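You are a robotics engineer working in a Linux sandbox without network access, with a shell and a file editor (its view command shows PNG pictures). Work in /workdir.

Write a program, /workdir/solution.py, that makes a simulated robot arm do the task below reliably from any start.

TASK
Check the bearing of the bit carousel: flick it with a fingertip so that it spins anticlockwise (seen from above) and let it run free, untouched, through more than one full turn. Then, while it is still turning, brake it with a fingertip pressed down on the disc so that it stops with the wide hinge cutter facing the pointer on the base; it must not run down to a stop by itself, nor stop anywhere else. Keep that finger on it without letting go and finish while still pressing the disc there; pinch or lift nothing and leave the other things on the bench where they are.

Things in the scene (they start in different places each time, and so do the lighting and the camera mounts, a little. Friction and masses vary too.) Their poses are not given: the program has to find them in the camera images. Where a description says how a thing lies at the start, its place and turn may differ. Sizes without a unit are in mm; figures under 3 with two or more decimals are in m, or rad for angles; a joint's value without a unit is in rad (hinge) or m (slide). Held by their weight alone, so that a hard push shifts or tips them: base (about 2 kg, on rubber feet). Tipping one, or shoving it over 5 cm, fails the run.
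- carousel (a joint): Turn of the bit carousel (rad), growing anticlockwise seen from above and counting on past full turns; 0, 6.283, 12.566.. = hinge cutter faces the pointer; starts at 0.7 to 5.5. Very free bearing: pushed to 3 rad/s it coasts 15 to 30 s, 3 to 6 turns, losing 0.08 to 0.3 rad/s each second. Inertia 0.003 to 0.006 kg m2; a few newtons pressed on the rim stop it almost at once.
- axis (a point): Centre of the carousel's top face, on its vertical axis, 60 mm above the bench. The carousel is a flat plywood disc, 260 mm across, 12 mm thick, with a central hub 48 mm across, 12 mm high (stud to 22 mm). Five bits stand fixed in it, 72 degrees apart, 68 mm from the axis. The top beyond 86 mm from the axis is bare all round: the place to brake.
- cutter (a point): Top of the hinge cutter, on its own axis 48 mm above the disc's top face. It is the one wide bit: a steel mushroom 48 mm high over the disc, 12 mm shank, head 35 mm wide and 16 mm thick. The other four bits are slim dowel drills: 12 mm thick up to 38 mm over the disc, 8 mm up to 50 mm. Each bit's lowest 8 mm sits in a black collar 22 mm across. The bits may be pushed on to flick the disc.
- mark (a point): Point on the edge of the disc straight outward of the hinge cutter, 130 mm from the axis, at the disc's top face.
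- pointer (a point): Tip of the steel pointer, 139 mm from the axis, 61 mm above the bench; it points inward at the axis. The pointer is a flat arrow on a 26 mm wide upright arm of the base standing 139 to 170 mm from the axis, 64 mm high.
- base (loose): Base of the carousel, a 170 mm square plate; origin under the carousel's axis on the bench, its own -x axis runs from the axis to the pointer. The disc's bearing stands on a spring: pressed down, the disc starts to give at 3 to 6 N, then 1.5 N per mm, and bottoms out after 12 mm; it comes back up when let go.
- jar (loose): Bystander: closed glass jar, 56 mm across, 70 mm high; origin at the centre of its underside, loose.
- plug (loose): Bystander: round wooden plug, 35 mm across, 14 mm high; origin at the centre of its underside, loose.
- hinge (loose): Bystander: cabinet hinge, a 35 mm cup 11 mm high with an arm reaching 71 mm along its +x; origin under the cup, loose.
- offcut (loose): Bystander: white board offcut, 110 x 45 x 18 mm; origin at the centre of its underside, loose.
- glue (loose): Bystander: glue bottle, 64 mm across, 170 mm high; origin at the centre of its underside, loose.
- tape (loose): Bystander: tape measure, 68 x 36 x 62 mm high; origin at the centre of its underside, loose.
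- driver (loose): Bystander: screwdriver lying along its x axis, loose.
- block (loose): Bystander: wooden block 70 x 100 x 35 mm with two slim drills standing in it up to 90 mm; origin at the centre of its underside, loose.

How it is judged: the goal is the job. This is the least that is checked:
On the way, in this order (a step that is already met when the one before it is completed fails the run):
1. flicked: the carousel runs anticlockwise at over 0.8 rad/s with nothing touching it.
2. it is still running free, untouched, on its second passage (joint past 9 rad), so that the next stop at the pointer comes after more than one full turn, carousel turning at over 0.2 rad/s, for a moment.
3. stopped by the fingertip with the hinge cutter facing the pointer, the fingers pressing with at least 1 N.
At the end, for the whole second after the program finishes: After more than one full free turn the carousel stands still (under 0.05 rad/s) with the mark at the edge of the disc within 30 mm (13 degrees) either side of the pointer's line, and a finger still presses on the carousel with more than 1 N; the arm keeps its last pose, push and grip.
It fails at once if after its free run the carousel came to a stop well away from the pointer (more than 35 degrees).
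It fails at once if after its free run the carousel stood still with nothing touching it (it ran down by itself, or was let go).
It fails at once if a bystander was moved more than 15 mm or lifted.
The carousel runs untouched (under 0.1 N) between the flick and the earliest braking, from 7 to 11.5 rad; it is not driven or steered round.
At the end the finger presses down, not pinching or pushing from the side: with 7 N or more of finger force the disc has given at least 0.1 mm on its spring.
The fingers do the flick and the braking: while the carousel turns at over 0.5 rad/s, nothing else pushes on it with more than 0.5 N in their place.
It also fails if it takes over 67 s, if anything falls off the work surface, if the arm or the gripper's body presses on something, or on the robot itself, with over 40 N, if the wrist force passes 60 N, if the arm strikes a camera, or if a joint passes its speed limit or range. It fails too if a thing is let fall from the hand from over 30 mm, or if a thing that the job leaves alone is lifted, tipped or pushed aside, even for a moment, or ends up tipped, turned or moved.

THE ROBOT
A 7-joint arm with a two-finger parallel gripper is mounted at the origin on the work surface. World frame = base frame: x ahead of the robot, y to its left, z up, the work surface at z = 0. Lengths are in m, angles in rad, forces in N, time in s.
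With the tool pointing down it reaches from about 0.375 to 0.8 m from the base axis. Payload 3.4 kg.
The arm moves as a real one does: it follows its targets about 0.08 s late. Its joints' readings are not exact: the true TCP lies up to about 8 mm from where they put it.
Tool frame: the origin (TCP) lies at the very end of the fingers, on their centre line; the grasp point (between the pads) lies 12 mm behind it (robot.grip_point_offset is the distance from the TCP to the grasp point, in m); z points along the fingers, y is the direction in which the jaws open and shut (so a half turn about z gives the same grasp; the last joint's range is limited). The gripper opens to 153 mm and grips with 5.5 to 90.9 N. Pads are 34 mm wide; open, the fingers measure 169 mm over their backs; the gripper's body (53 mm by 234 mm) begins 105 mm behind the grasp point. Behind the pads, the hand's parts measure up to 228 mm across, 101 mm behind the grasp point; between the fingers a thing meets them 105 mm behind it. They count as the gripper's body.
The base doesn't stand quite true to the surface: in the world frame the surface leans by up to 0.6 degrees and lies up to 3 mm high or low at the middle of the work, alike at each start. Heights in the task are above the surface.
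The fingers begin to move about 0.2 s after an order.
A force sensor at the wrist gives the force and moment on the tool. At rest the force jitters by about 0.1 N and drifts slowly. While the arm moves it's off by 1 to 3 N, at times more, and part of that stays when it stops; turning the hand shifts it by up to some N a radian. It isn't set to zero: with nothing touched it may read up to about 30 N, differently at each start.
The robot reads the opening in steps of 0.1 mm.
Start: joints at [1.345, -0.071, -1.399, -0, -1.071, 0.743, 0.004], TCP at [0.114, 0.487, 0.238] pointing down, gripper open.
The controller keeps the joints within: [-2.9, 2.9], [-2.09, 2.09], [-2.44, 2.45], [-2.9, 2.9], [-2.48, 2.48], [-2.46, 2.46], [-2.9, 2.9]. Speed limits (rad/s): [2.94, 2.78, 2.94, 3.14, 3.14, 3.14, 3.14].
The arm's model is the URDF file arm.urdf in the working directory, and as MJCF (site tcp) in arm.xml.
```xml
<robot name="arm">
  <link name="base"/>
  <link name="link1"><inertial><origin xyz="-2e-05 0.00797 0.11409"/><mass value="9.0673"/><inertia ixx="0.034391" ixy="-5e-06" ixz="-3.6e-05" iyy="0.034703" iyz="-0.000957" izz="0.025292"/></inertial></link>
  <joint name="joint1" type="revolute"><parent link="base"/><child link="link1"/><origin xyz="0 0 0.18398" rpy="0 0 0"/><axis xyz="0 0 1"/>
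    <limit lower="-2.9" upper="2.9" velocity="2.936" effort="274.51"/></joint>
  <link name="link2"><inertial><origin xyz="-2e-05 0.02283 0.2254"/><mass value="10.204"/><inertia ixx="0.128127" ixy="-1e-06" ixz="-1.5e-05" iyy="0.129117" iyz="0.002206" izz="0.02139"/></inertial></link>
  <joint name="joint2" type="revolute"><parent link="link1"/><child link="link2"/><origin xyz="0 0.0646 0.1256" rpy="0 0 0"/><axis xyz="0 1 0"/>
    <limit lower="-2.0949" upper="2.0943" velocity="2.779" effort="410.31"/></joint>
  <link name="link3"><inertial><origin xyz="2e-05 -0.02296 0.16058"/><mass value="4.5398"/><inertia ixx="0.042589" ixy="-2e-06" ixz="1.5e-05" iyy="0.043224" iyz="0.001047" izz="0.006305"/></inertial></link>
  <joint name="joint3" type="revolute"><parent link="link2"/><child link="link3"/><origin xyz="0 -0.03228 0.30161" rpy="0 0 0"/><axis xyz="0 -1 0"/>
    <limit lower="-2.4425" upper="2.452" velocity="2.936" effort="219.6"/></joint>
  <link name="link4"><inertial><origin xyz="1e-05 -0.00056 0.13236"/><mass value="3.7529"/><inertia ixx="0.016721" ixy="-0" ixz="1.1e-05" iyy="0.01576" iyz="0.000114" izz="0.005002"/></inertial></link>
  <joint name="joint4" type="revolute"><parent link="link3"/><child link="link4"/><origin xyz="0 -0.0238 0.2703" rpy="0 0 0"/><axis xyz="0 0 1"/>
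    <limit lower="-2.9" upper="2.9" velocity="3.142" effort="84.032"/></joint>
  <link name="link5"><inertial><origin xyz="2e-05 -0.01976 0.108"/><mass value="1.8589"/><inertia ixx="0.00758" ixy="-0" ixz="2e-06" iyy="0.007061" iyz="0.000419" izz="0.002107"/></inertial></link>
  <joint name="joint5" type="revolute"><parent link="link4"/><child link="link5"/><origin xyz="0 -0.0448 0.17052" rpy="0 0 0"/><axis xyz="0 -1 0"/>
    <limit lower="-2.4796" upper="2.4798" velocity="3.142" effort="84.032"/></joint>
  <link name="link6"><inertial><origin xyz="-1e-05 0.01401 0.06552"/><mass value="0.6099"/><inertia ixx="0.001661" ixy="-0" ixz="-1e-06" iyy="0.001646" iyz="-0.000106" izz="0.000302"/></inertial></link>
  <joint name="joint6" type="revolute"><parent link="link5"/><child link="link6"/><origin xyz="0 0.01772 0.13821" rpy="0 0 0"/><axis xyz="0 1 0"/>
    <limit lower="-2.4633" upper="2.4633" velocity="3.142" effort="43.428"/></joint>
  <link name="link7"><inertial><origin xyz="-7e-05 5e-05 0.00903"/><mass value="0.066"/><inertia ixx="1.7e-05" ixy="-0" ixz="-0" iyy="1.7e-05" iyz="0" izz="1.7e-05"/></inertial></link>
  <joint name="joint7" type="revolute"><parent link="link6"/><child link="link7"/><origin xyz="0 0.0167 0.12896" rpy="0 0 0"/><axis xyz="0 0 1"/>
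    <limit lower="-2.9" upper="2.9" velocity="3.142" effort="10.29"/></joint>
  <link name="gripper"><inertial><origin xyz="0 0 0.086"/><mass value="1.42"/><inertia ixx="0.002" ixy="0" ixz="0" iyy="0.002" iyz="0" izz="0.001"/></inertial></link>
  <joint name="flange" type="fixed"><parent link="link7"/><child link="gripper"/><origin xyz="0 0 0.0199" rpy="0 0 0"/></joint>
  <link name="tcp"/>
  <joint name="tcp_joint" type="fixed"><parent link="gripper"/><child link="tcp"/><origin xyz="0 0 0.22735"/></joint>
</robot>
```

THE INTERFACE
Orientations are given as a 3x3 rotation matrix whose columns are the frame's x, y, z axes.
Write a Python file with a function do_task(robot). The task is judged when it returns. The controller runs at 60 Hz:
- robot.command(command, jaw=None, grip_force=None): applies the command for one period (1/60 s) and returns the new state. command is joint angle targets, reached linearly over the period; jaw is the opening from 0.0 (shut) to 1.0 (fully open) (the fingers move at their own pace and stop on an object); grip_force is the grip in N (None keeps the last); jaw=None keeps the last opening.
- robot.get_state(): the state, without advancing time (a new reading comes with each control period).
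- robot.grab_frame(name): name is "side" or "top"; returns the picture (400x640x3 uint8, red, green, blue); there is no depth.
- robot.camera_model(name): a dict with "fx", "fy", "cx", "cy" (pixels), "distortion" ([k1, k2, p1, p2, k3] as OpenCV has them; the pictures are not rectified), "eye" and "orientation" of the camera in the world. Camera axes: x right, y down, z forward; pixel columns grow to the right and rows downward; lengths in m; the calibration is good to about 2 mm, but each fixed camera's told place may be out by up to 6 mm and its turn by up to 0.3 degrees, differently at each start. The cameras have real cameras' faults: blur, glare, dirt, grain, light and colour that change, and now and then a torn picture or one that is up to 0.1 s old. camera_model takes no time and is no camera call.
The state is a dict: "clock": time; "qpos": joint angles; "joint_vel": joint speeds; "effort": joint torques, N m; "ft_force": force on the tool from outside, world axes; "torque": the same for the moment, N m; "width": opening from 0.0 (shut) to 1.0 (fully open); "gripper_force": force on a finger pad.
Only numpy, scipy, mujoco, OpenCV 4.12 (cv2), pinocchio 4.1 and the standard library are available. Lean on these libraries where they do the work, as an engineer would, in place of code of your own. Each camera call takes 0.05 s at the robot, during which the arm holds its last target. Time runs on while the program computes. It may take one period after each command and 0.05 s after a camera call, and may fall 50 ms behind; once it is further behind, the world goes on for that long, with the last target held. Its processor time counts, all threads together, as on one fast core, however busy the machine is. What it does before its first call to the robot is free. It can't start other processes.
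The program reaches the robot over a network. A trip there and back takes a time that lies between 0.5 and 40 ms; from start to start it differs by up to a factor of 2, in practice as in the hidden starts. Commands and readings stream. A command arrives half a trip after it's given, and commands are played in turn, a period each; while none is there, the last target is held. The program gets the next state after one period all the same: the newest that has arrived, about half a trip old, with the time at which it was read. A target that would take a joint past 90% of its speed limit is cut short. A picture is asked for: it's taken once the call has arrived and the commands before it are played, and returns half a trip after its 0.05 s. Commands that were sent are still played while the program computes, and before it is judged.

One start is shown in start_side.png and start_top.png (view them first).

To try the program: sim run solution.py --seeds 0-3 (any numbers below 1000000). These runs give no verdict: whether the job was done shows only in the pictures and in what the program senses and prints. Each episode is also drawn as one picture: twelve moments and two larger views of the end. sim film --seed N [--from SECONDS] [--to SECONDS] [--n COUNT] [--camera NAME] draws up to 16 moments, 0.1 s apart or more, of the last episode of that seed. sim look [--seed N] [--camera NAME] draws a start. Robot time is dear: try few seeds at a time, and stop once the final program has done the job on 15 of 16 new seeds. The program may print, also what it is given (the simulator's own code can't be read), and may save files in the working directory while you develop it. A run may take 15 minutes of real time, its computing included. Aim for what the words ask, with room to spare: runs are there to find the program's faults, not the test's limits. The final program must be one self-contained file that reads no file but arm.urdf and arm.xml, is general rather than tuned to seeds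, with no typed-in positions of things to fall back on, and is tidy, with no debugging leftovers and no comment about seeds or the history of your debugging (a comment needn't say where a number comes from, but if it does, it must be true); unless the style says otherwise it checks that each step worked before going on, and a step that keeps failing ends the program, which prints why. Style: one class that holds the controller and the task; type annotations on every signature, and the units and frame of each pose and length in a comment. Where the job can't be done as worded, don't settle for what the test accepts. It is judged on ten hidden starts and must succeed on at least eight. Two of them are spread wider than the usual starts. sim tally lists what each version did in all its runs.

View /workdir/start_side.png

View /workdir/start_top.png

```bash
cd /workdir; ls -la; cat arm.xml; sim --help; nproc
```

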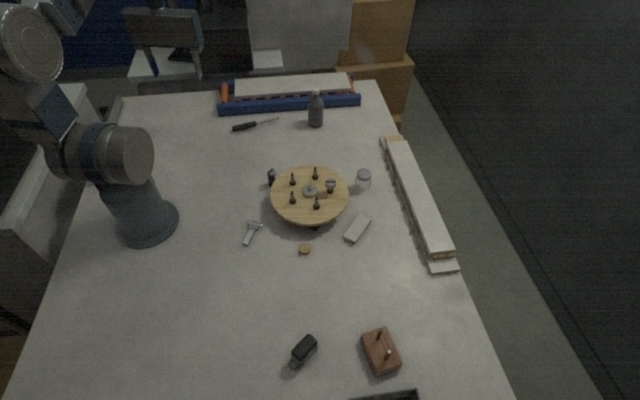

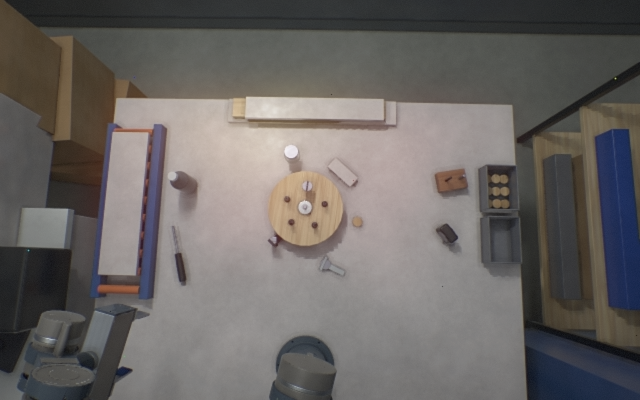

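```text
total 600
drwxr-xr-x  3 agent agent   4096 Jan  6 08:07 .
drwxr-xr-x 23 root  root    4096 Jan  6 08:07 ..
-rw-r--r--  1 agent agent   3488 Jan  1  1970 arm.urdf
-rw-r--r--  1 agent agent   2423 Jan  1  1970 arm.xml
drwxr-xr-x  2 agent agent   4096 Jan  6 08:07 pics
-rw-r--r--  1 agent agent 306686 Jan  1  1970 start_side.png
-rw-r--r--  1 agent agent 283613 Jan  1  1970 start_top.png
<mujoco model="arm">
  <compiler angle="radian" eulerseq="XYZ"/>
  <worldbody>
    <body name="link1" pos="0 0 0.18398" euler="0 0 0">
      <joint name="joint1" axis="0 0 1" range="-2.9 2.9" armature="11.5"/>
      <inertial pos="-2e-05 0.00797 0.11409" mass="9.0673" fullinertia="0.034391 0.034703 0.025292 -5e-06 -3.6e-05 -0.000957"/>
      <body name="link2" pos="0 0.0646 0.1256" euler="0 0 0">
        <joint name="joint2" axis="0 1 0" range="-2.0949 2.0943" armature="19.7"/>
        <inertial pos="-2e-05 0.02283 0.2254" mass="10.204" fullinertia="0.128127 0.129117 0.02139 -1e-06 -1.5e-05 0.002206"/>
        <body name="link3" pos="0 -0.03228 0.30161" euler="0 0 0">
          <joint name="joint3" axis="0 -1 0" range="-2.4425 2.452" armature="10.8"/>
          <inertial pos="2e-05 -0.02296 0.16058" mass="4.5398" fullinertia="0.042589 0.043224 0.006305 -2e-06 1.5e-05 0.001047"/>
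          <body name="link4" pos="0 -0.0238 0.2703" euler="0 0 0">
            <joint name="joint4" axis="0 0 1" range="-2.9 2.9" armature="1.33"/>
            <inertial pos="1e-05 -0.00056 0.13236" mass="3.7529" fullinertia="0.016721 0.01576 0.005002 -0 1.1e-05 0.000114"/>
            <body name="link5" pos="0 -0.0448 0.17052" euler="0 0 0">
              <joint name="joint5" axis="0 -1 0" range="-2.4796 2.4798" armature="0.683"/>
              <inertial pos="2e-05 -0.01976 0.108" mass="1.8589" fullinertia="0.00758 0.007061 0.002107 -0 2e-06 0.000419"/>
              <body name="link6" pos="0 0.01772 0.13821" euler="0 0 0">
                <joint name="joint6" axis="0 1 0" range="-2.4633 2.4633" armature="0.244"/>
                <inertial pos="-1e-05 0.01401 0.06552" mass="0.6099" fullinertia="0.001661 0.001646 0.000302 -0 -1e-06 -0.000106"/>
                <body name="link7" pos="0 0.0167 0.12896" euler="0 0 0">
                  <joint name="joint7" axis="0 0 1" range="-2.9 2.9" armature="0.0309"/>
                  <inertial pos="-7e-05 5e-05 0.00903" mass="0.066" fullinertia="1.7e-05 1.7e-05 1.7e-05 -0 -0 0"/>
                  <body name="gripper" pos="0 0 0.0199" euler="0 0 0">
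                    <inertial pos="0 0 0.086" mass="1.42" diaginertia="0.002 0.002 0.001"/>
                    <site name="tcp" pos="0 0 0.22735"/>
                  </body>
                </body>
              </body>
            </body>
          </body>
        </body>
      </body>
    </body>
  </worldbody>
</mujoco>usage: sim [-h] {run,look,film,tally} ...

positional arguments:
  {run,look,film,tally}

options:
  -h, --help            show this help message and exit
4
```

```bash
cd /workdir; for c in run look film tally; do sim $c --help; done; ls pics; sim look --seed 1; sim look --seed 2 --camera top; ls pics
```

```text
usage: sim run [-h] [--seeds SEEDS] [--film] program

positional arguments:
  program

options:
  -h, --help     show this help message and exit
  --seeds SEEDS
  --film
usage: sim look [-h] [--seed SEED] [--camera CAMERA]

options:
  -h, --help       show this help message and exit
  --seed SEED
  --camera CAMERA
usage: sim film [-h] [--seed SEED] [--from START] [--to STOP] [--n N]
                [--camera CAMERA]

options:
  -h, --help       show this help message and exit
  --seed SEED
  --from START
  --to STOP
  --n N
  --camera CAMERA
usage: sim tally [-h] [program]

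positional arguments:
  program

options:
  -h, --help  show this help message and exit
picture: /workdir/pics/look_1.png
picture: /workdir/pics/look_2.png
look_1.png
look_2.png
```

View /workdir/pics/look_1.png

```bash
cd /workdir; mkdir -p data; cat > probe.py <<'E'
import numpy as np, pickle, time, os, glob
def do_task(robot):
    d={'cam':{n:robot.camera_model(n) for n in('top','side')},'top':[],'side':[],'t':[]}
    s=robot.get_state(); d['s']=s
    for i in range(4):
        for n in('top','side'):
            d[n].append(robot.grab_frame(n)); d['t'].append(robot.get_state()['clock'])
    k=len(glob.glob('/workdir/data/p*.pkl'))
    pickle.dump(d,open('/workdir/data/p%d_%d.pkl'%(k,os.getpid()),'wb'))
    print(d['cam'],s,d['t'],[a for a in dir(robot) if a[0]!='_'])
E
sim run probe.py --seeds 0-7; ls data
```

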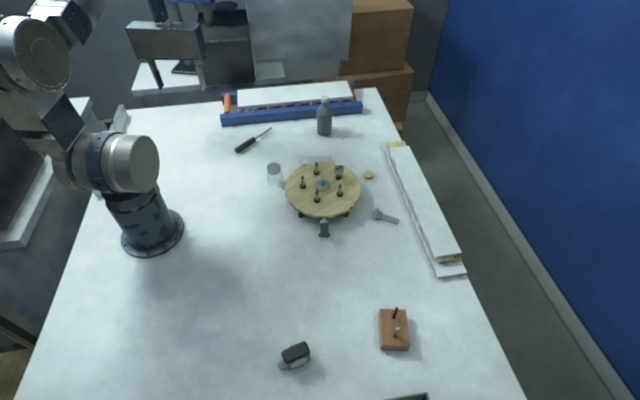

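```text
seed 0: ran (2.02 s)
  peaks (forces smoothed over 0.04 s; joint_speed as a share of its limit): {'wrist_N': 0.03, 'joint_speed': 0.0}
  printed:
    {'top': {'fx': 393.61, 'fy': 393.09, 'cx': 317.26, 'cy': 201.02, 'distortion': array([-0.04968,  0.05976, -0.0006 ,  0.00123, -0.02101]), 'eye': array([ 0.36569743, -0.04095571,  1.40133923]), 'orientation': array([[ 1.09769337e-02, -9.89046884e-01,  1.47192965e-01],
           [-9.99939745e-01, -1.08408329e-02,  1.72685134e-03],
           [-1.12242597e-04, -1.47203052e-01, -9.89106288e-01]])}, 'side': {'fx': 365.2888888888889, 'fy': 365.2888888888889, 'cx': 319.5, 'cy': 199.5, 'distortion': array([-0.05,  0.06,  0.  ,  0.  ,  0.  ]), 'eye': array([ 0.42016744, -0.79222689,  0.95505117]), 'orientation': array([[ 0.97913784, -0.16167905,  0.12308116],
           [-0.20266646, -0.73329188,  0.64900641],
           [-0.01467632, -0.66041116, -0.75076075]])}} {'clock': 0.0, 'qpos': array([ 1.34468888e+00, -7.04851766e-02, -1.39950045e+00,  8.79015514e-05,
           -1.07123653e+00,  7.42744915e-01,  3.72462151e-03]), 'joint_vel': array([-2.22827585e-03, -1.10233077e-03, -2.24196744e-03,  5.67570063e-05,
            1.74404823e-03,  3.85064307e-03,  6.24330262e-04]), 'effort': array([-1.68016963e-01, -3.75194212e+01,  4.12491299e+01, -1.44381395e+00,
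            3.16624507e+00,  6.77509820e-02,  1.83165019e-02]), 'ft_force': array([  8.58130778,  16.74424072, -28.06261167]), 'torque': array([ 0.71256091, -0.06020276,  0.17912241]), 'gripper_force': 0.0, 'width': 0.9998691955526486} [0.075, 0.1667, 0.25, 0.3417, 0.4333, 0.525, 0.6167, 0.7] ['Unreachable', 'camera_model', 'command', 'get_state', 'grab_frame', 'grip_point_offset']
seed 1: ran (2.02 s)
  peaks (forces smoothed over 0.04 s; joint_speed as a share of its limit): {'wrist_N': 0.03, 'joint_speed': 0.0}
  printed:
    {'top': {'fx': 393.61, 'fy': 393.09, 'cx': 317.26, 'cy': 201.02, 'distortion': array([-0.04968,  0.05976, -0.0006 ,  0.00123, -0.02101]), 'eye': array([ 0.36498655, -0.02026795,  1.38324304]), 'orientation': array([[ 0.01427092, -0.98833456,  0.15162831],
           [-0.9996585 , -0.01742252, -0.01947676],
           [ 0.0218913 , -0.15129858, -0.98824567]])}, 'side': {'fx': 365.2888888888889, 'fy': 365.2888888888889, 'cx': 319.5, 'cy': 199.5, 'distortion': array([-0.05,  0.06,  0.  ,  0.  ,  0.  ]), 'eye': array([ 0.43662924, -0.79478932,  0.95080793]), 'orientation': array([[ 0.98774879, -0.12214662,  0.09712121],
           [-0.15576259, -0.73379665,  0.66127188],
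           [-0.0095049 , -0.66829835, -0.74383262]])}} {'clock': 0.0, 'qpos': array([ 1.34470471e+00, -7.04706683e-02, -1.39952253e+00,  7.21435032e-05,
           -1.07123206e+00,  7.42786789e-01,  3.69333037e-03]), 'joint_vel': array([-0.00189408, -0.00025359,  0.0021183 ,  0.00203386,  0.00203093,
            0.00211589,  0.00127909]), 'effort': array([-1.65341010e-01, -3.74995096e+01,  4.12587021e+01, -1.42011138e+00,
            3.18398210e+00,  7.53984440e-02,  1.80047393e-02]), 'ft_force': array([  2.56283065, -15.78383713,  -7.23149605]), 'torque': array([ 0.03301346, -0.08454874,  0.17190633]), 'gripper_force': 0.0, 'width': 0.9998691955526486} [0.075, 0.1667, 0.25, 0.3417, 0.4333, 0.525, 0.6167, 0.7] ['Unreachable', 'camera_model', 'command', 'get_state', 'grab_frame', 'grip_point_offset']
seed 2: ran (1.88 s)
  peaks (forces smoothed over 0.04 s; joint_speed as a share of its limit): {'wrist_N': 0.03, 'joint_speed': 0.0}
  printed:
    {'top': {'fx': 393.61, 'fy': 393.09, 'cx': 317.26, 'cy': 201.02, 'distortion': array([-0.04968,  0.05976, -0.0006 ,  0.00123, -0.02101]), 'eye': array([ 0.36281032, -0.04892743,  1.38447897]), 'orientation': array([[ 0.00223126, -0.98921171,  0.14647602],
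           [-0.99962257,  0.00180438,  0.02741287],
           [-0.02738143, -0.1464819 , -0.98883432]])}, 'side': {'fx': 365.2888888888889, 'fy': 365.2888888888889, 'cx': 319.5, 'cy': 199.5, 'distortion': array([-0.05,  0.06,  0.  ,  0.  ,  0.  ]), 'eye': array([ 0.42166013, -0.78388457,  0.95899572]), 'orientation': array([[ 0.98575903, -0.11368465,  0.12391504],
           [-0.16749145, -0.72957868,  0.6630698 ],
           [ 0.01502491, -0.67438175, -0.73822998]])}} {'clock': 0.0, 'qpos': array([ 1.34472602e+00, -7.04701264e-02, -1.39951235e+00,  8.64252656e-05,
           -1.07124929e+00,  7.42799490e-01,  3.70388079e-03]), 'joint_vel': array([ 0.00148178,  0.00065826,  0.00102036, -0.00160937,  0.0017488 ,
            0.00094978,  0.00057263]), 'effort': array([-1.68376176e-01, -3.75177862e+01,  4.12289426e+01, -1.44403114e+00,
            3.17170007e+00,  6.91023562e-02, -3.22107700e-03]), 'ft_force': array([ -0.63935846,  -6.16174167, -24.03495514]), 'torque': array([-0.07089749, -0.3462662 ,  0.08871862]), 'gripper_force': 0.0, 'width': 0.9998691955526486} [0.0667, 0.1417, 0.2083, 0.2833, 0.3583, 0.4333, 0.5083, 0.575] ['Unreachable', 'camera_model', 'command', 'get_state', 'grab_frame', 'grip_point_offset']
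seed 3: ran (1.98 s)
  peaks (forces smoothed over 0.04 s; joint_speed as a share of its limit): {'wrist_N': 0.03, 'joint_speed': 0.0}
  printed:
    {'top': {'fx': 393.61, 'fy': 393.09, 'cx': 317.26, 'cy': 201.02, 'distortion': array([-0.04968,  0.05976, -0.0006 ,  0.00123, -0.02101]), 'eye': array([ 0.3918433 , -0.05246399,  1.41727391]), 'orientation': array([[ 0.0148428 , -0.99360164,  0.11196192],
           [-0.99988255, -0.01432185,  0.00545586],
           [-0.00381745, -0.11202975, -0.99369752]])}, 'side': {'fx': 365.2888888888889, 'fy': 365.2888888888889, 'cx': 319.5, 'cy': 199.5, 'distortion': array([-0.05,  0.06,  0.  ,  0.  ,  0.  ]), 'eye': array([ 0.43755639, -0.78171465,  0.94778644]), 'orientation': array([[ 0.98949238, -0.10388479,  0.10056235],
           [-0.14445771, -0.73951144,  0.65746087],
           [ 0.00606682, -0.66507952, -0.7467479 ]])}} {'clock': 0.0, 'qpos': array([ 1.34471067e+00, -7.04729749e-02, -1.39952816e+00,  8.46261818e-05,
           -1.07121076e+00,  7.42778448e-01,  3.70887275e-03]), 'joint_vel': array([ 0.00028883,  0.00110931, -0.00080025, -0.00107726,  0.00064157,
           -0.00100942,  0.0002746 ]), 'effort': array([-1.48160679e-01, -3.75092832e+01,  4.12393383e+01, -1.46221550e+00,
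            3.17118240e+00,  8.06595675e-02,  2.21603822e-02]), 'ft_force': array([ 7.84897279, -0.13427114,  0.53237715]), 'torque': array([-0.00923843, -0.10235838,  0.05311915]), 'gripper_force': 0.0, 'width': 0.9998691955526486} [0.0667, 0.15, 0.2417, 0.325, 0.4083, 0.4917, 0.575, 0.6667] ['Unreachable', 'camera_model', 'command', 'get_state', 'grab_frame', 'grip_point_offset']
seed 4: ran (1.92 s)
  peaks (forces smoothed over 0.04 s; joint_speed as a share of its limit): {'wrist_N': 0.03, 'joint_speed': 0.0}
  printed:
    {'top': {'fx': 393.61, 'fy': 393.09, 'cx': 317.26, 'cy': 201.02, 'distortion': array([-0.04968,  0.05976, -0.0006 ,  0.00123, -0.02101]), 'eye': array([ 0.38176854, -0.04945889,  1.40694409]), 'orientation': array([[-2.71110771e-02, -9.88761316e-01,  1.47023979e-01],
           [-9.99620555e-01,  2.75327223e-02,  8.33202561e-04],
           [-4.87180884e-03, -1.46945603e-01, -9.89132577e-01]])}, 'side': {'fx': 365.2888888888889, 'fy': 365.2888888888889, 'cx': 319.5, 'cy': 199.5, 'distortion': array([-0.05,  0.06,  0.  ,  0.  ,  0.  ]), 'eye': array([ 0.41315924, -0.78330607,  0.94901163]), 'orientation': array([[ 0.97239947, -0.18656863,  0.14011218],
           [-0.23265829, -0.73006424,  0.64255453],
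           [-0.01758963, -0.65741795, -0.75332081]])}} {'clock': 0.0, 'qpos': array([ 1.34470844e+00, -7.04700018e-02, -1.39951682e+00,  9.73200779e-05,
           -1.07122876e+00,  7.42777369e-01,  3.67451857e-03]), 'joint_vel': array([-6.03646860e-04, -1.17070942e-03, -1.39844321e-03,  5.95753174e-04,
            1.51808983e-03, -7.66605086e-05,  2.68671892e-04]), 'effort': array([-1.61230541e-01, -3.75339008e+01,  4.12320619e+01, -1.44037958e+00,
            3.16212436e+00,  9.53156155e-02, -8.04466752e-03]), 'ft_force': array([-19.4178431 ,  -1.53063444,  -5.92731303]), 'torque': array([-0.09377291,  0.55703129,  0.22036414]), 'gripper_force': 0.0, 'width': 0.9998691955526486} [0.0667, 0.1417, 0.225, 0.3, 0.375, 0.45, 0.5333, 0.6083] ['Unreachable', 'camera_model', 'command', 'get_state', 'grab_frame', 'grip_point_offset']
seed 5: ran (1.88 s)
  peaks (forces smoothed over 0.04 s; joint_speed as a share of its limit): {'wrist_N': 0.03, 'joint_speed': 0.0}
  printed:
    {'top': {'fx': 393.61, 'fy': 393.09, 'cx': 317.26, 'cy': 201.02, 'distortion': array([-0.04968,  0.05976, -0.0006 ,  0.00123, -0.02101]), 'eye': array([ 0.36894834, -0.04123577,  1.41468388]), 'orientation': array([[-0.00686937, -0.99021968,  0.13934773],
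           [-0.99996708,  0.0062003 , -0.00523495],
           [ 0.00431975, -0.13937911, -0.99022967]])}, 'side': {'fx': 365.2888888888889, 'fy': 365.2888888888889, 'cx': 319.5, 'cy': 199.5, 'distortion': array([-0.05,  0.06,  0.  ,  0.  ,  0.  ]), 'eye': array([ 0.42664658, -0.7952464 ,  0.96913363]), 'orientation': array([[ 0.98628545, -0.13093602,  0.10048265],
           [-0.16451215, -0.73085522,  0.66240955],
           [-0.013295  , -0.66985551, -0.74237244]])}} {'clock': 0.0, 'qpos': array([ 1.34471186e+00, -7.04867881e-02, -1.39952093e+00,  6.04841591e-05,
           -1.07122575e+00,  7.42757477e-01,  3.66972371e-03]), 'joint_vel': array([-1.06383065e-03, -2.18167900e-03,  3.45735455e-04,  2.11302924e-05,
            1.64894477e-03, -2.50127969e-03, -1.05637439e-03]), 'effort': array([-1.52925449e-01, -3.75387370e+01,  4.12503112e+01, -1.47138070e+00,
            3.15853125e+00,  6.41573345e-02,  2.64421382e-02]), 'ft_force': array([  3.93602837, -19.73256054,  -3.82057089]), 'torque': array([-1.27311679, -0.09603851, -0.79341865]), 'gripper_force': 0.0, 'width': 0.9998691955526486} [0.0667, 0.1417, 0.2083, 0.2833, 0.3583, 0.4333, 0.5, 0.575] ['Unreachable', 'camera_model', 'command', 'get_state', 'grab_frame', 'grip_point_offset']
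seed 6: ran (1.96 s)
  peaks (forces smoothed over 0.04 s; joint_speed as a share of its limit): {'wrist_N': 0.03, 'joint_speed': 0.0}
  printed:
    {'top': {'fx': 393.61, 'fy': 393.09, 'cx': 317.26, 'cy': 201.02, 'distortion': array([-0.04968,  0.05976, -0.0006 ,  0.00123, -0.02101]), 'eye': array([ 0.36062928, -0.03631465,  1.38143771]), 'orientation': array([[ 0.01836295, -0.98624632,  0.16425892],
           [-0.99975826, -0.020099  , -0.00891305],
           [ 0.0120919 , -0.16405554, -0.98637699]])}, 'side': {'fx': 365.2888888888889, 'fy': 365.2888888888889, 'cx': 319.5, 'cy': 199.5, 'distortion': array([-0.05,  0.06,  0.  ,  0.  ,  0.  ]), 'eye': array([ 0.42164432, -0.76849601,  0.94161366]), 'orientation': array([[ 0.98208234, -0.14134605,  0.12464175],
           [-0.18844695, -0.73159061,  0.65518159],
           [-0.0014206 , -0.66693063, -0.74511846]])}} {'clock': 0.0, 'qpos': array([ 1.34468746e+00, -7.04893883e-02, -1.39952151e+00,  7.78345344e-05,
           -1.07125455e+00,  7.42796758e-01,  3.69711462e-03]), 'joint_vel': array([ 0.00020779, -0.00134962, -0.00107854,  0.0007648 ,  0.00110672,
           -0.00021629,  0.0004851 ]), 'effort': array([-1.44344510e-01, -3.75005414e+01,  4.12499797e+01, -1.44024199e+00,
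            3.14973281e+00,  7.93087938e-02,  4.10282560e-03]), 'ft_force': array([-8.84409468, 22.20275012,  2.49231831]), 'torque': array([ 0.73679456,  0.32167235, -0.25011687]), 'gripper_force': 0.0, 'width': 0.9998691955526486} [0.0667, 0.15, 0.2333, 0.3167, 0.3917, 0.475, 0.5583, 0.6417] ['Unreachable', 'camera_model', 'command', 'get_state', 'grab_frame', 'grip_point_offset']
seed 7: ran (2.02 s)
  peaks (forces smoothed over 0.04 s; joint_speed as a share of its limit): {'wrist_N': 0.03, 'joint_speed': 0.0}
  printed:
    {'top': {'fx': 393.61, 'fy': 393.09, 'cx': 317.26, 'cy': 201.02, 'distortion': array([-0.04968,  0.05976, -0.0006 ,  0.00123, -0.02101]), 'eye': array([ 0.34988204, -0.04106936,  1.39176265]), 'orientation': array([[ 0.02951592, -0.98620299,  0.16288789],
           [-0.99950809, -0.02739138,  0.01527396],
           [-0.0106015 , -0.16325859, -0.98652635]])}, 'side': {'fx': 365.2888888888889, 'fy': 365.2888888888889, 'cx': 319.5, 'cy': 199.5, 'distortion': array([-0.05,  0.06,  0.  ,  0.  ,  0.  ]), 'eye': array([ 0.41278299, -0.79814975,  0.94891686]), 'orientation': array([[ 0.97950189, -0.1645102 ,  0.11624299],
           [-0.20004178, -0.72666516,  0.6572222 ],
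           [-0.02365003, -0.66700385, -0.74467882]])}} {'clock': 0.0, 'qpos': array([ 1.34469326e+00, -7.04694618e-02, -1.39952488e+00,  5.44046589e-05,
           -1.07122863e+00,  7.42762603e-01,  3.69628248e-03]), 'joint_vel': array([ 1.60581931e-04,  4.47809247e-05,  1.52624831e-03, -1.25302261e-03,
            1.48373900e-03,  1.27523953e-03, -5.87158291e-04]), 'effort': array([-1.27160268e-01, -3.75315930e+01,  4.12168635e+01, -1.42181587e+00,
            3.16066034e+00,  4.63439475e-02,  1.97799648e-02]), 'ft_force': array([  4.65052425, -15.60825202,   1.75817555]), 'torque': array([-0.38467537, -0.1118515 , -0.02528087]), 'gripper_force': 0.0, 'width': 0.9998691955526486} [0.075, 0.1667, 0.25, 0.3417, 0.4333, 0.525, 0.6167, 0.7] ['Unreachable', 'camera_model', 'command', 'get_state', 'grab_frame', 'grip_point_offset']
8 run
p0_1021.pkl
p1_1023.pkl
p2_1022.pkl
p3_1018.pkl
p4_2472.pkl
p5_2589.pkl
p6_2657.pkl
p7_2660.pkl
```

```bash
cd /workdir; cat > vz.py <<'E'
import numpy as np,cv2,pickle,glob
def proj(c,P):
    p=(P-c['eye'])@c['orientation'];x=p[...,0]/p[...,2];y=p[...,1]/p[...,2]
    k1,k2,p1,p2,k3=c['distortion'];r=x*x+y*y;f=1+r*(k1+r*(k2+r*k3))
    return np.stack([c['fx']*(x*f+2*p1*x*y+p2*(r+2*x*x))+c['cx'],c['fy']*(y*f+p1*(r+2*y*y)+2*p2*x*y)+c['cy']],-1)
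def rect(c,im,cx,cy,h,n,z=.06):
    g=np.linspace(h,-h,n);X,Y=np.meshgrid(cx+g,cy+g,indexing='ij')
    uv=proj(c,np.stack([X,Y,X*0+z],-1)).astype('f')
    return cv2.remap(im,uv[...,0],uv[...,1],cv2.INTER_CUBIC)
if __name__=='__main__':
  fs=sorted(glob.glob('data/p*.pkl'))
  for j in range(2):
    rows=[]
    for n in('top','side'):
        r=[]
        for f in fs[4*j:4*j+4]:
            d=pickle.load(open(f,'rb'));r.append(rect(d['cam'][n],d[n][0],.56,0,.28,480));print(f,d['cam']['top']['eye'])
        rows.append(np.hstack(r))
    cv2.imwrite(f'v{j}.png',np.vstack(rows)[...,::-1])
E
python3 vz.py
```

View /workdir/v0.png

View /workdir/v1.png

```text
data/p0_1021.pkl [ 0.36281032 -0.04892743  1.38447897]
data/p1_1023.pkl [ 0.36498655 -0.02026795  1.38324304]
data/p2_1022.pkl [ 0.3918433  -0.05246399  1.41727391]
data/p3_1018.pkl [ 0.36569743 -0.04095571  1.40133923]
data/p0_1021.pkl [ 0.36281032 -0.04892743  1.38447897]
data/p1_1023.pkl [ 0.36498655 -0.02026795  1.38324304]
data/p2_1022.pkl [ 0.3918433  -0.05246399  1.41727391]
data/p3_1018.pkl [ 0.36569743 -0.04095571  1.40133923]
data/p4_2472.pkl [ 0.38176854 -0.04945889  1.40694409]
data/p5_2589.pkl [ 0.36894834 -0.04123577  1.41468388]
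data/p6_2657.pkl [ 0.36062928 -0.03631465  1.38143771]
data/p7_2660.pkl [ 0.34988204 -0.04106936  1.39176265]
data/p4_2472.pkl [ 0.38176854 -0.04945889  1.40694409]
data/p5_2589.pkl [ 0.36894834 -0.04123577  1.41468388]
data/p6_2657.pkl [ 0.36062928 -0.03631465  1.38143771]
data/p7_2660.pkl [ 0.34988204 -0.04106936  1.39176265]
```

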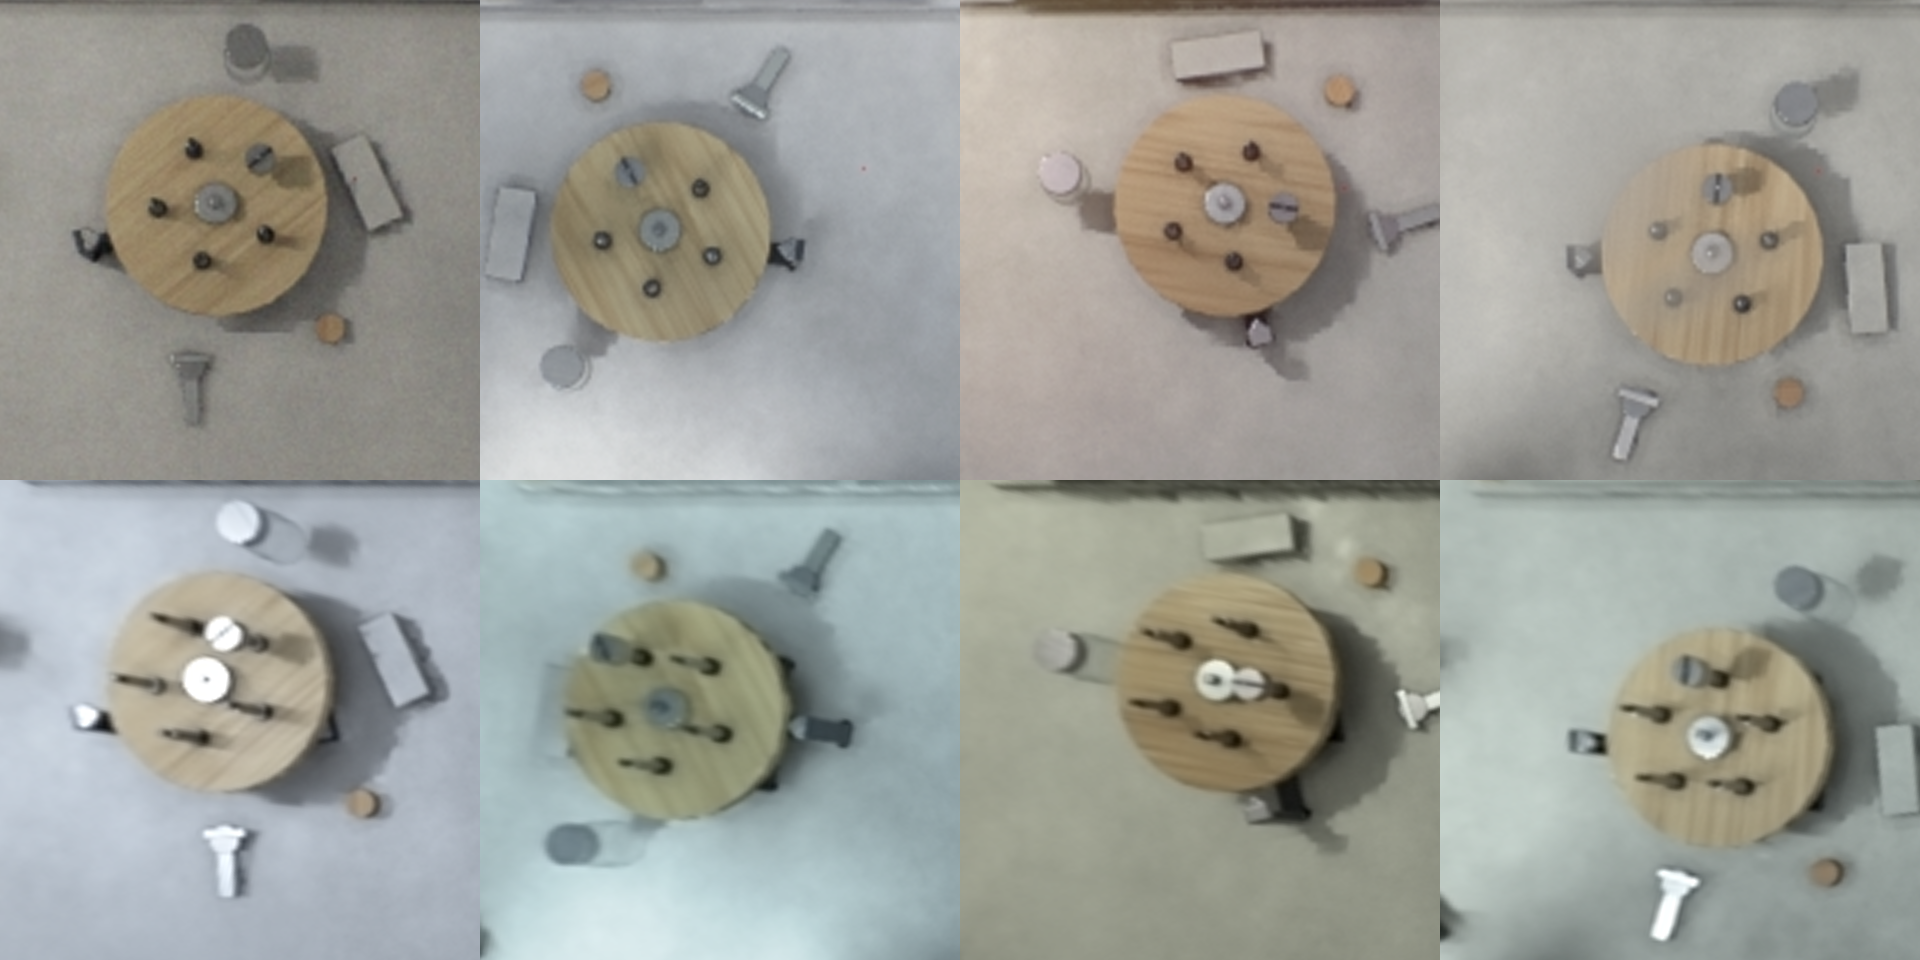

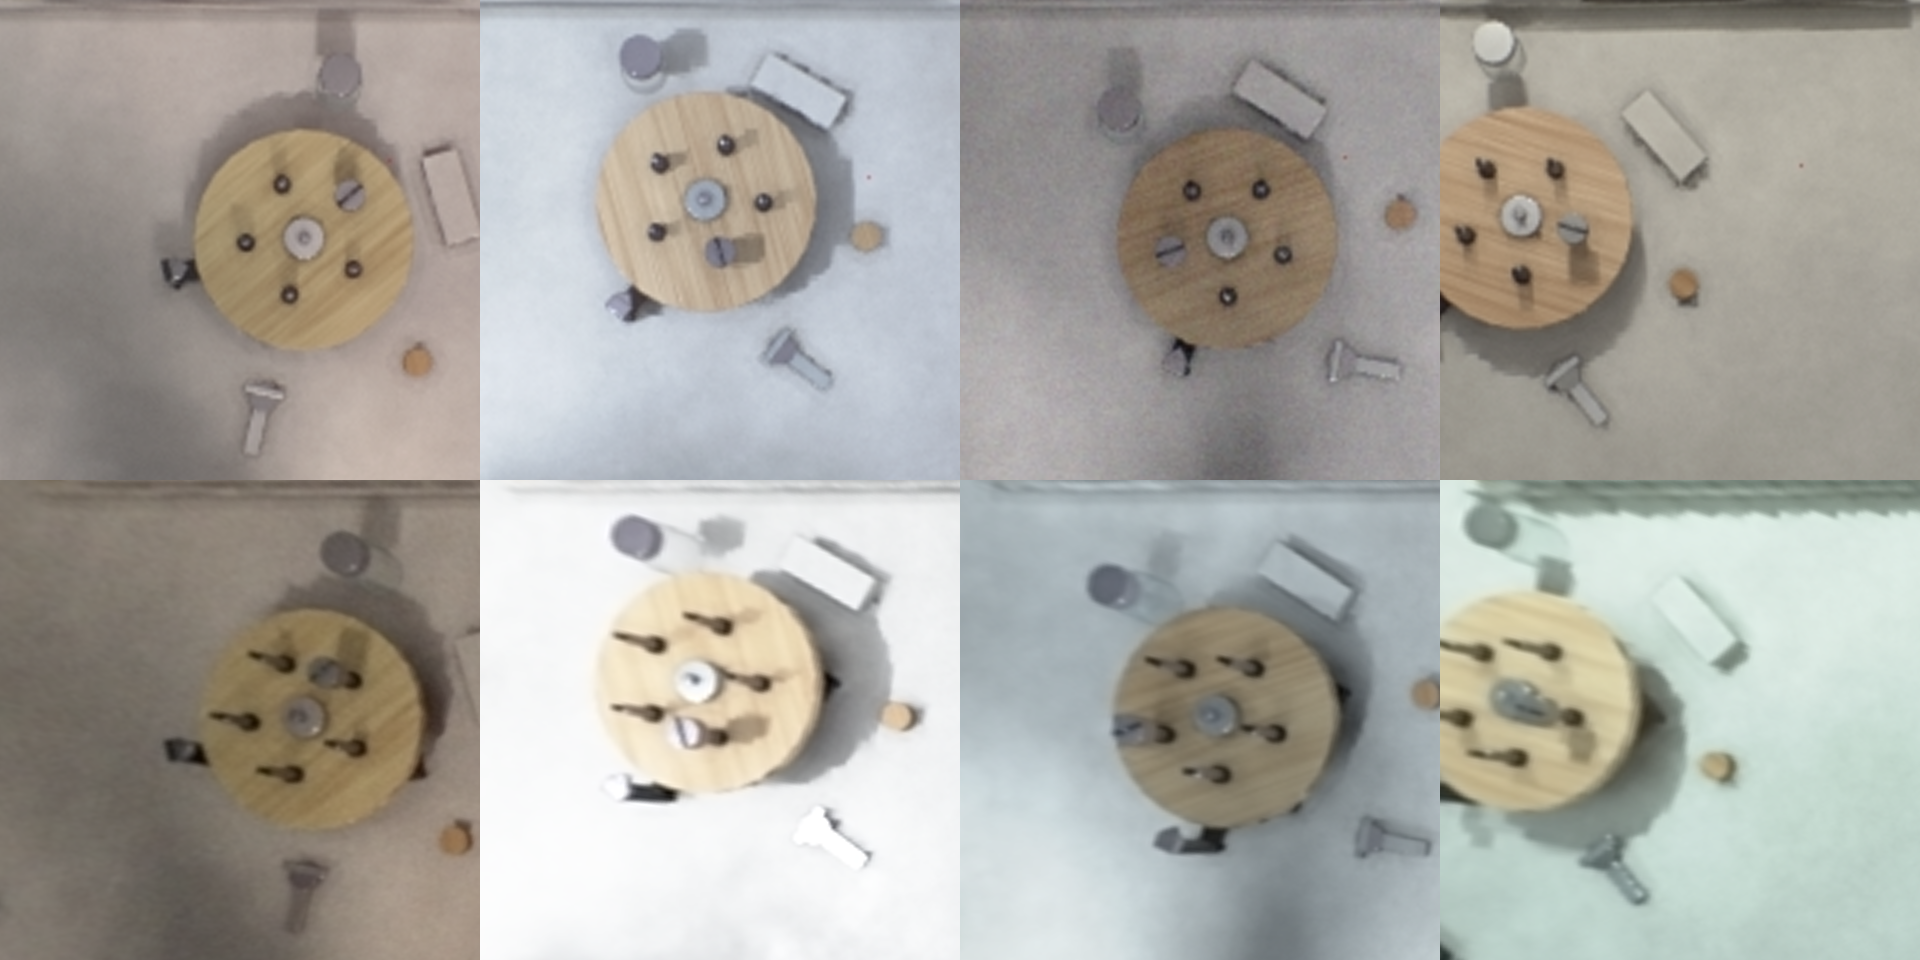

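```bash
cd /workdir; cat > z.py <<'E'
from vz import *
fs=sorted(glob.glob('data/p*.pkl'))
P=[(90,245),(790,252),(1258,332),(1582,260),(178,272),(625,305),(1178,358),(1425,315)]
rows=[]
for n in('top','side'):
  for h in (0,4):
    r=[]
    for f,(u,v) in list(zip(fs,P))[h:h+4]:
        d=pickle.load(open(f,'rb'));x=.56+.28-v/480*.56;y=.28-(u%480)/480*.56
        im=np.mean(d[n],0).astype('uint8')
        a=rect(d['cam'][n],im,x,y-(.02 if n=='side' else 0),.08,360);r.append(cv2.normalize(a,None,0,255,cv2.NORM_MINMAX))
    rows.append(np.hstack(r))
cv2.imwrite('v0.png',np.vstack(rows)[...,::-1])
r=[np.vstack([pickle.load(open(f,'rb'))['top'][0][60:330,60:560] for f in fs[k:k+4]]) for k in (0,4)]
cv2.imwrite('v1.png',np.hstack(r)[...,::-1])
E
python3 z.py
```

View /workdir/v0.png

View /workdir/v1.png

```bash
cd /workdir; ls pics; sim tally
```

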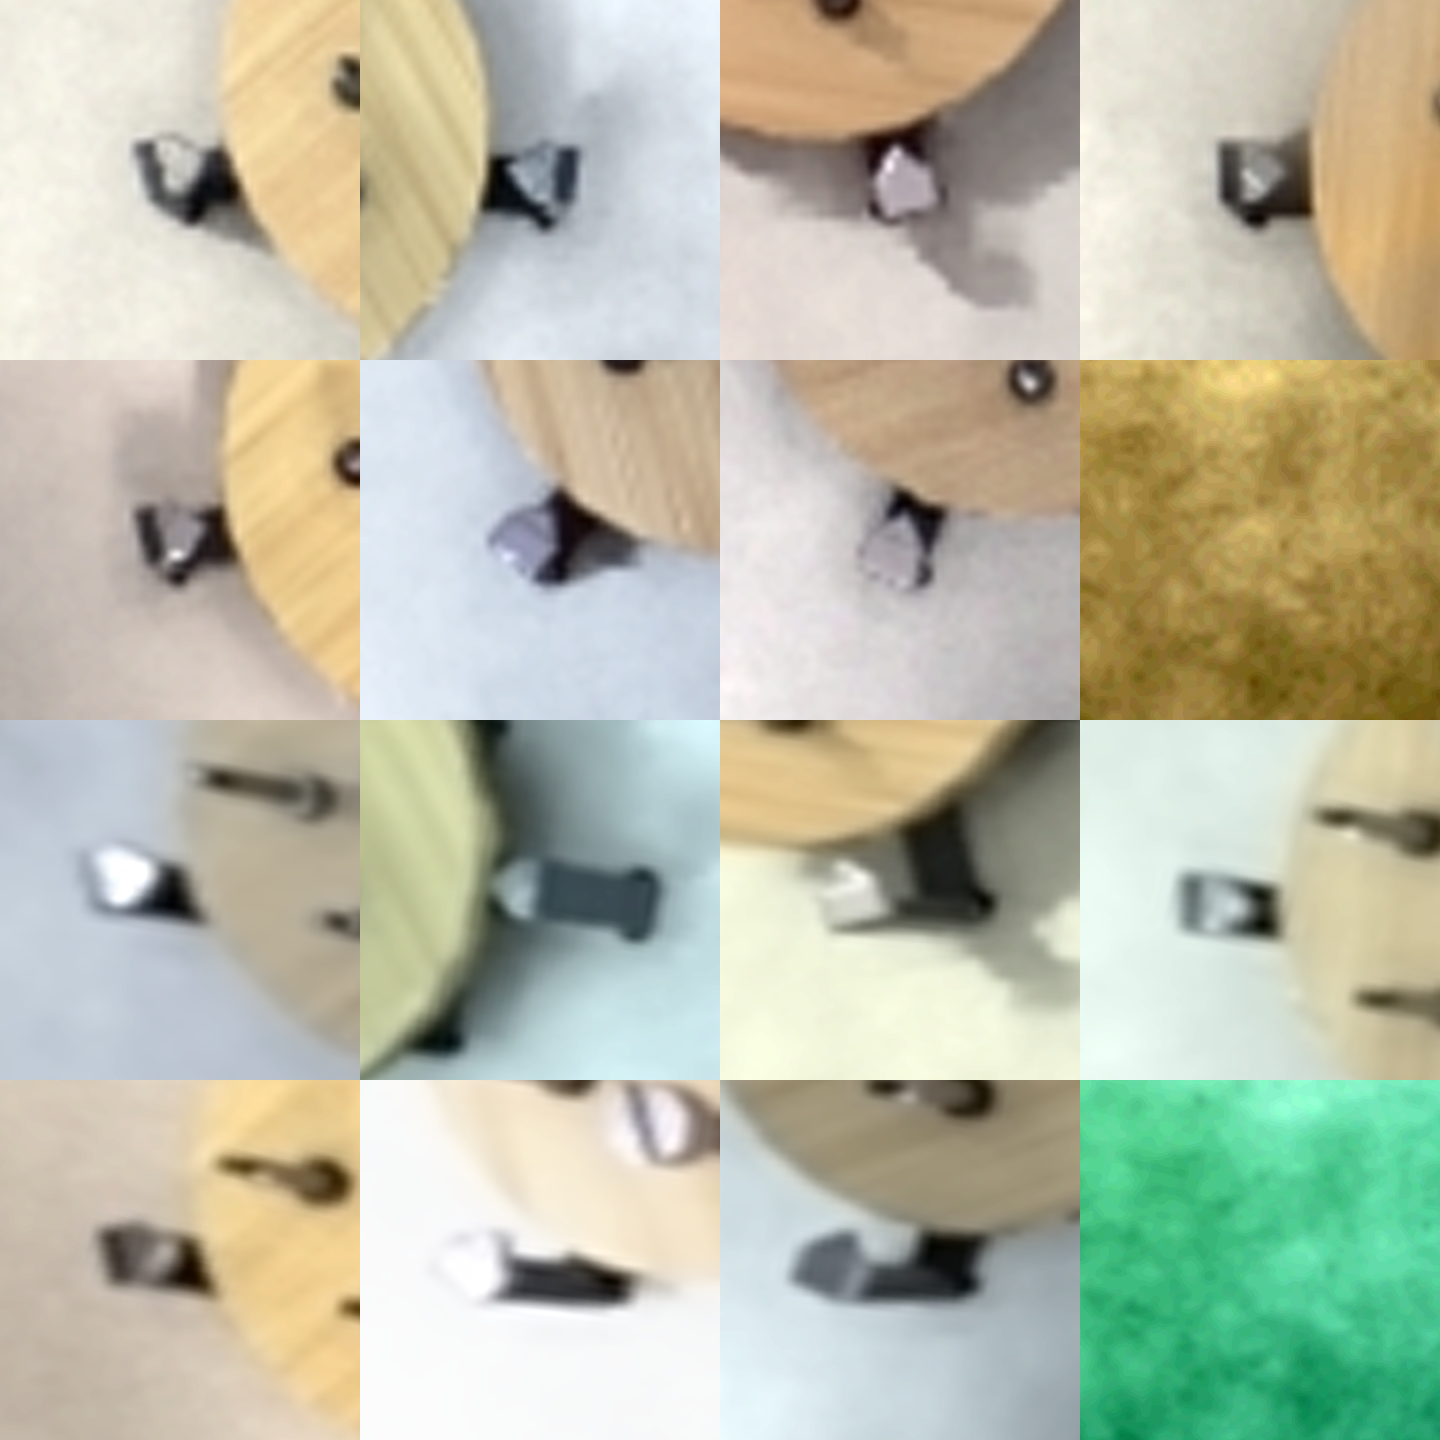

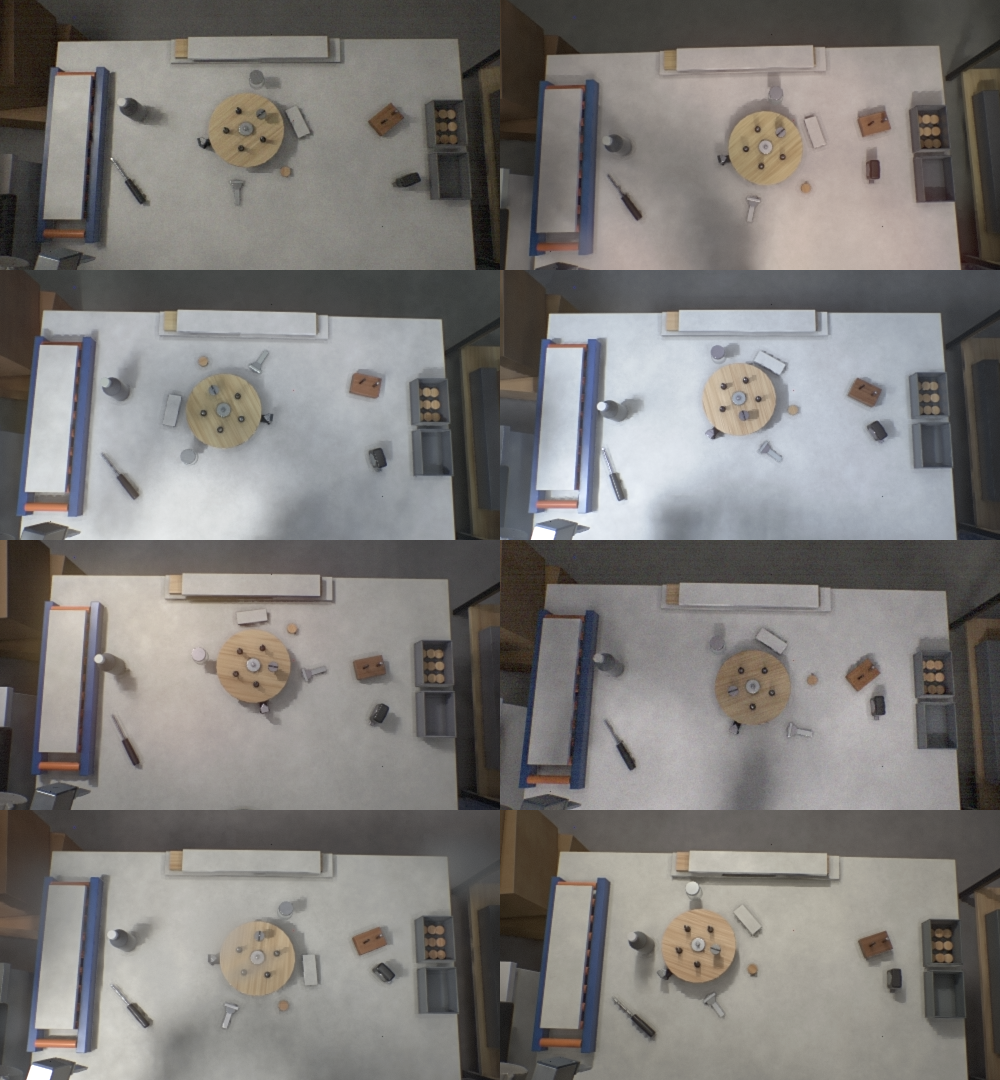

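```text
look_1.png
look_2.png
version 1, probe.py: 8 runs, on seeds 0-7; peak wrist force 0 N, highest fall 0 mm, largest shift of a thing to be left alone 0 mm
The program as it stands hasn't run.
```

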